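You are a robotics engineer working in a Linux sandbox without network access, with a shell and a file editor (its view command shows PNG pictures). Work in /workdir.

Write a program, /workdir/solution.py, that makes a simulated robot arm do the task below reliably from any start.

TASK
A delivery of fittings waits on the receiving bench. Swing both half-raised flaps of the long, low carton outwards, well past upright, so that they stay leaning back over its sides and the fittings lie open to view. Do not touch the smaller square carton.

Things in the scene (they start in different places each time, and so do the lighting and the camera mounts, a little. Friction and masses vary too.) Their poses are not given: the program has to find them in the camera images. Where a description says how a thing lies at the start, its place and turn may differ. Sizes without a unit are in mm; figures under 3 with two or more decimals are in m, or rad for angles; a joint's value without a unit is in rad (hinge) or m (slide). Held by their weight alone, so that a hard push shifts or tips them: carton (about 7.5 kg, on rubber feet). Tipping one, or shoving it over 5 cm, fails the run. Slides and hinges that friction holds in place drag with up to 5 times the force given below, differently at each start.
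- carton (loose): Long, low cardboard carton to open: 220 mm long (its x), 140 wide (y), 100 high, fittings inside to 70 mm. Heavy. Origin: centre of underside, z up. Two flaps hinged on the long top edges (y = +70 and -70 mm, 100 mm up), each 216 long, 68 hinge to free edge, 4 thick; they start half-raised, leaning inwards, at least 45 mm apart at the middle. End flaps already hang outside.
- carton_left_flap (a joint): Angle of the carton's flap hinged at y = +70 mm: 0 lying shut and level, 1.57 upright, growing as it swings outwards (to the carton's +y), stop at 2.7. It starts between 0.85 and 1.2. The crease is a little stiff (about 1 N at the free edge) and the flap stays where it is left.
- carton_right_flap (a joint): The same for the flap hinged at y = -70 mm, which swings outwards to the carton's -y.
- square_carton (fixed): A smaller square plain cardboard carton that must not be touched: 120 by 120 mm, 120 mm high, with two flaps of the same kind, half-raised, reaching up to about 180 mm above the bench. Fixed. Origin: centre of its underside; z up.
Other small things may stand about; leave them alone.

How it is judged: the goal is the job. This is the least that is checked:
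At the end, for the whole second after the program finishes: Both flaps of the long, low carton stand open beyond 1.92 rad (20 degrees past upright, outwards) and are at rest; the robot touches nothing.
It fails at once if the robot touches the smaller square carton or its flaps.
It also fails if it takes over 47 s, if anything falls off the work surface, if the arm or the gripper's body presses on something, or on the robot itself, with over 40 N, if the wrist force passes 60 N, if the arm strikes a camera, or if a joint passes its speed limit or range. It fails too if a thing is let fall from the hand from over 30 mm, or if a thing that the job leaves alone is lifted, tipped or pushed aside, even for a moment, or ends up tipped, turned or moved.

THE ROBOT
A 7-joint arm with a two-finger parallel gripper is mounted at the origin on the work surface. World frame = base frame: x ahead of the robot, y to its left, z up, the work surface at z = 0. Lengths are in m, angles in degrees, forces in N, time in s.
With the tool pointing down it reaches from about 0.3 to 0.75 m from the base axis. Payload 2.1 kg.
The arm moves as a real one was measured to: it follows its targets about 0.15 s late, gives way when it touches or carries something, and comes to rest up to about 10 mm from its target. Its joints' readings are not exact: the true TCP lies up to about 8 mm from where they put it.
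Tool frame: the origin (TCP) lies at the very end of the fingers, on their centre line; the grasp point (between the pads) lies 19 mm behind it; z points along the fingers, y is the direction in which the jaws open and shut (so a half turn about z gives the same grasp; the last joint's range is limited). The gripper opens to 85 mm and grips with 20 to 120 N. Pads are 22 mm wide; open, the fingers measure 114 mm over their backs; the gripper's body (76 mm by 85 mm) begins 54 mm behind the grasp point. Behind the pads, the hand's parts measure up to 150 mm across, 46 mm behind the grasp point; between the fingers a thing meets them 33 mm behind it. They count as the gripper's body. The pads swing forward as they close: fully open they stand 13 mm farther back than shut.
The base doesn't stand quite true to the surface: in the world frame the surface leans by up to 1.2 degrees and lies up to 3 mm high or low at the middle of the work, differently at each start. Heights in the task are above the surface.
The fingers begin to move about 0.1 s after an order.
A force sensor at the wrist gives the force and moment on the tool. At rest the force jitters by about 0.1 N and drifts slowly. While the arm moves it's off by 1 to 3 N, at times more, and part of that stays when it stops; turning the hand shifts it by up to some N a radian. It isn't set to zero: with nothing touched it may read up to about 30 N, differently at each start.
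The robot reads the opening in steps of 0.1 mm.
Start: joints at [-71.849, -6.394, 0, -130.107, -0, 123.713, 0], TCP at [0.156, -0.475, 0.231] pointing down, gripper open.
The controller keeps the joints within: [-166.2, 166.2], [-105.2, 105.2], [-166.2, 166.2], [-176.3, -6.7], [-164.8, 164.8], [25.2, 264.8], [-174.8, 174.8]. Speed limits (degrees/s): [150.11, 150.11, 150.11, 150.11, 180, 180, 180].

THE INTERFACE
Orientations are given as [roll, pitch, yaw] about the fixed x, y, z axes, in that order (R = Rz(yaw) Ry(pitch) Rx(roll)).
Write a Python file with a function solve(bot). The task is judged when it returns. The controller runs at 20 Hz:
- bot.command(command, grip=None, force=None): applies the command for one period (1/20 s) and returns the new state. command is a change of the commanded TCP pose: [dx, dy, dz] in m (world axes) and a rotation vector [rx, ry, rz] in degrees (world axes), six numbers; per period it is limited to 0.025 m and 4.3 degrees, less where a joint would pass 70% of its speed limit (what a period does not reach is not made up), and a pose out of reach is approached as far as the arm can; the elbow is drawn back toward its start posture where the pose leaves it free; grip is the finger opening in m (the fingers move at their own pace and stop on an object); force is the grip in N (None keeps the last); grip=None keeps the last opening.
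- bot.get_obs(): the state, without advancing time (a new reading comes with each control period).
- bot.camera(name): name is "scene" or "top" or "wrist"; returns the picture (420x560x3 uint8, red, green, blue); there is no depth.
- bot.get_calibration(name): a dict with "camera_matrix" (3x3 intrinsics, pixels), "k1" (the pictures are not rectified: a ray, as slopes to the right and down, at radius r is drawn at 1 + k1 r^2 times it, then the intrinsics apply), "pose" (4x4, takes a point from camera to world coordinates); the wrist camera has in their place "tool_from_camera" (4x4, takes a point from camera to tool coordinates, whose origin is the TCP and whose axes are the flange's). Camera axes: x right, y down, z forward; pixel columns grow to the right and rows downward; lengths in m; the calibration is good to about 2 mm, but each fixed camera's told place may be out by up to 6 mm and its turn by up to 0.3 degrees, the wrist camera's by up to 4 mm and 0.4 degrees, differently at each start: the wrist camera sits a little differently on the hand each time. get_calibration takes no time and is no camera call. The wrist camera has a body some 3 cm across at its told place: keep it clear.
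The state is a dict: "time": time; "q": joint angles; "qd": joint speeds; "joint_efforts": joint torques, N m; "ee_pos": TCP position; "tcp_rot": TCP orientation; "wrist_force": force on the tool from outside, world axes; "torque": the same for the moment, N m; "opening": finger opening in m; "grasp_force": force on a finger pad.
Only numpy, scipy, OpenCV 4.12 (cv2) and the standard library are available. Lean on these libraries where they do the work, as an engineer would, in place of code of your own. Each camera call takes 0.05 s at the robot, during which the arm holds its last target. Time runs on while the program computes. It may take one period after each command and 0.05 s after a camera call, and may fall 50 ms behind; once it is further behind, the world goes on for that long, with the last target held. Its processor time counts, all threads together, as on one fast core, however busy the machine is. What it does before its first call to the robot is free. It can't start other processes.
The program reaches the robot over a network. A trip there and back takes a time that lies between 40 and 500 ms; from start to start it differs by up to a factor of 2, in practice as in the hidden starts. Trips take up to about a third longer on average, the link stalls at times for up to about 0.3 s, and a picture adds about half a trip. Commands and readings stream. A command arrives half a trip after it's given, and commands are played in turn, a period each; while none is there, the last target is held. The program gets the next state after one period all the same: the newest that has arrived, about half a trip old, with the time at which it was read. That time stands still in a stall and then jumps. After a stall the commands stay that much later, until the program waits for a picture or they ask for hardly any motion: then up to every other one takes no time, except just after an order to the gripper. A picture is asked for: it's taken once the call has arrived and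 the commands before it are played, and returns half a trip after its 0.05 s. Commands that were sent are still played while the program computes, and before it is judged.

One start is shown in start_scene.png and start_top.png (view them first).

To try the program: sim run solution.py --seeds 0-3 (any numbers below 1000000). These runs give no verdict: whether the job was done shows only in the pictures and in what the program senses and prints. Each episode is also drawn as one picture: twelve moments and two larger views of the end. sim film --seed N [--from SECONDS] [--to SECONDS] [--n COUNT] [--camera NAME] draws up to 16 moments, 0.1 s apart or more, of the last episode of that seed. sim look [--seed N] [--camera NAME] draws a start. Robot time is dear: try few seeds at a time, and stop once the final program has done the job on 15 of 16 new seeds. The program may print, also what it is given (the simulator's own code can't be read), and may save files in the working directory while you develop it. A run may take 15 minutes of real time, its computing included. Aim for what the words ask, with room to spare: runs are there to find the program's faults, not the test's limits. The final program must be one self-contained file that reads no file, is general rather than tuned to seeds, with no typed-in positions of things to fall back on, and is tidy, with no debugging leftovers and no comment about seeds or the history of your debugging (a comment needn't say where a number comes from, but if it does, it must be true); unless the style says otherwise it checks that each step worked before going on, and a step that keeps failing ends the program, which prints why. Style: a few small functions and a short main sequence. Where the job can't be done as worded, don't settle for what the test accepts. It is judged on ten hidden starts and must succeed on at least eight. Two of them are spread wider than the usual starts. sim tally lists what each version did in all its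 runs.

View /workdir/start_scene.png

View /workdir/start_top.png

```bash
cd /workdir; ls -la; sim --help; sim run --help; sim look --help; sim film --help; nproc; python3 -V
```

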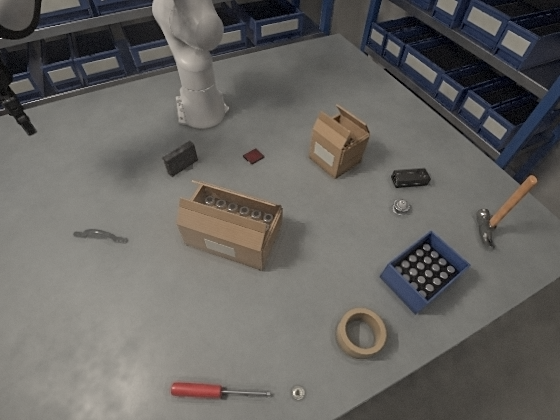

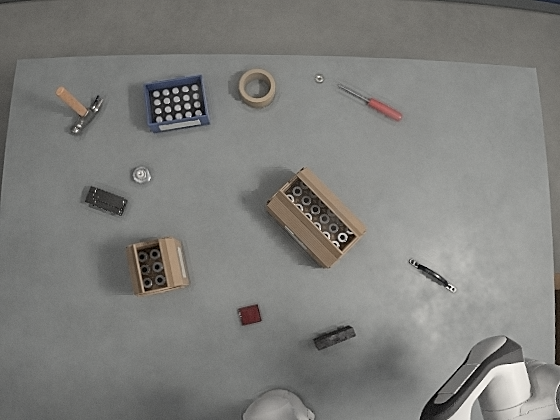

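```text
total 632
drwxr-xr-x  3 agent agent   4096 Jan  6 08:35 .
drwxr-xr-x 23 root  root    4096 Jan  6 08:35 ..
drwxr-xr-x  2 agent agent   4096 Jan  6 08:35 pics
-rw-r--r--  1 agent agent 316563 Jan  1  1970 start_scene.png
-rw-r--r--  1 agent agent 314103 Jan  1  1970 start_top.png
usage: sim [-h] {run,look,film,tally} ...

positional arguments:
  {run,look,film,tally}

options:
  -h, --help            show this help message and exit
usage: sim run [-h] [--seeds SEEDS] [--film] program

positional arguments:
  program

options:
  -h, --help     show this help message and exit
  --seeds SEEDS
  --film
usage: sim look [-h] [--seed SEED] [--camera CAMERA]

options:
  -h, --help       show this help message and exit
  --seed SEED
  --camera CAMERA
usage: sim film [-h] [--seed SEED] [--from START] [--to STOP] [--n N]
                [--camera CAMERA]

options:
  -h, --help       show this help message and exit
  --seed SEED
  --from START
  --to STOP
  --n N
  --camera CAMERA
4
Python 3.13.15
```

```bash
cd /workdir; for s in 1 2 3; do sim look --seed $s; done; sim look --seed 1 --camera top;  sim look --seed 1 --camera wrist; ls -la pics; python3 -c "import matplotlib" ; python3 -c "import cv2,scipy;print(cv2.__version__)"
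```

```text
picture: /workdir/pics/look_1.png
picture: /workdir/pics/look_2.png
picture: /workdir/pics/look_3.png
picture: /workdir/pics/look_4.png
picture: /workdir/pics/look_5.png
total 1552
drwxr-xr-x 2 agent agent   4096 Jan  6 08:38 .
drwxr-xr-x 3 agent agent   4096 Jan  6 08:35 ..
-rw-r--r-- 1 agent agent 333806 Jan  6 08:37 look_1.png
-rw-r--r-- 1 agent agent 321483 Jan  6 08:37 look_2.png
-rw-r--r-- 1 agent agent 324610 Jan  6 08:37 look_3.png
-rw-r--r-- 1 agent agent 309868 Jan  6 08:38 look_4.png
-rw-r--r-- 1 agent agent 282098 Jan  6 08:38 look_5.png
4.12.0
Traceback (most recent call last):
  File "<string>", line 1, in <module>
    import matplotlib
ModuleNotFoundError: No module named 'matplotlib'
```

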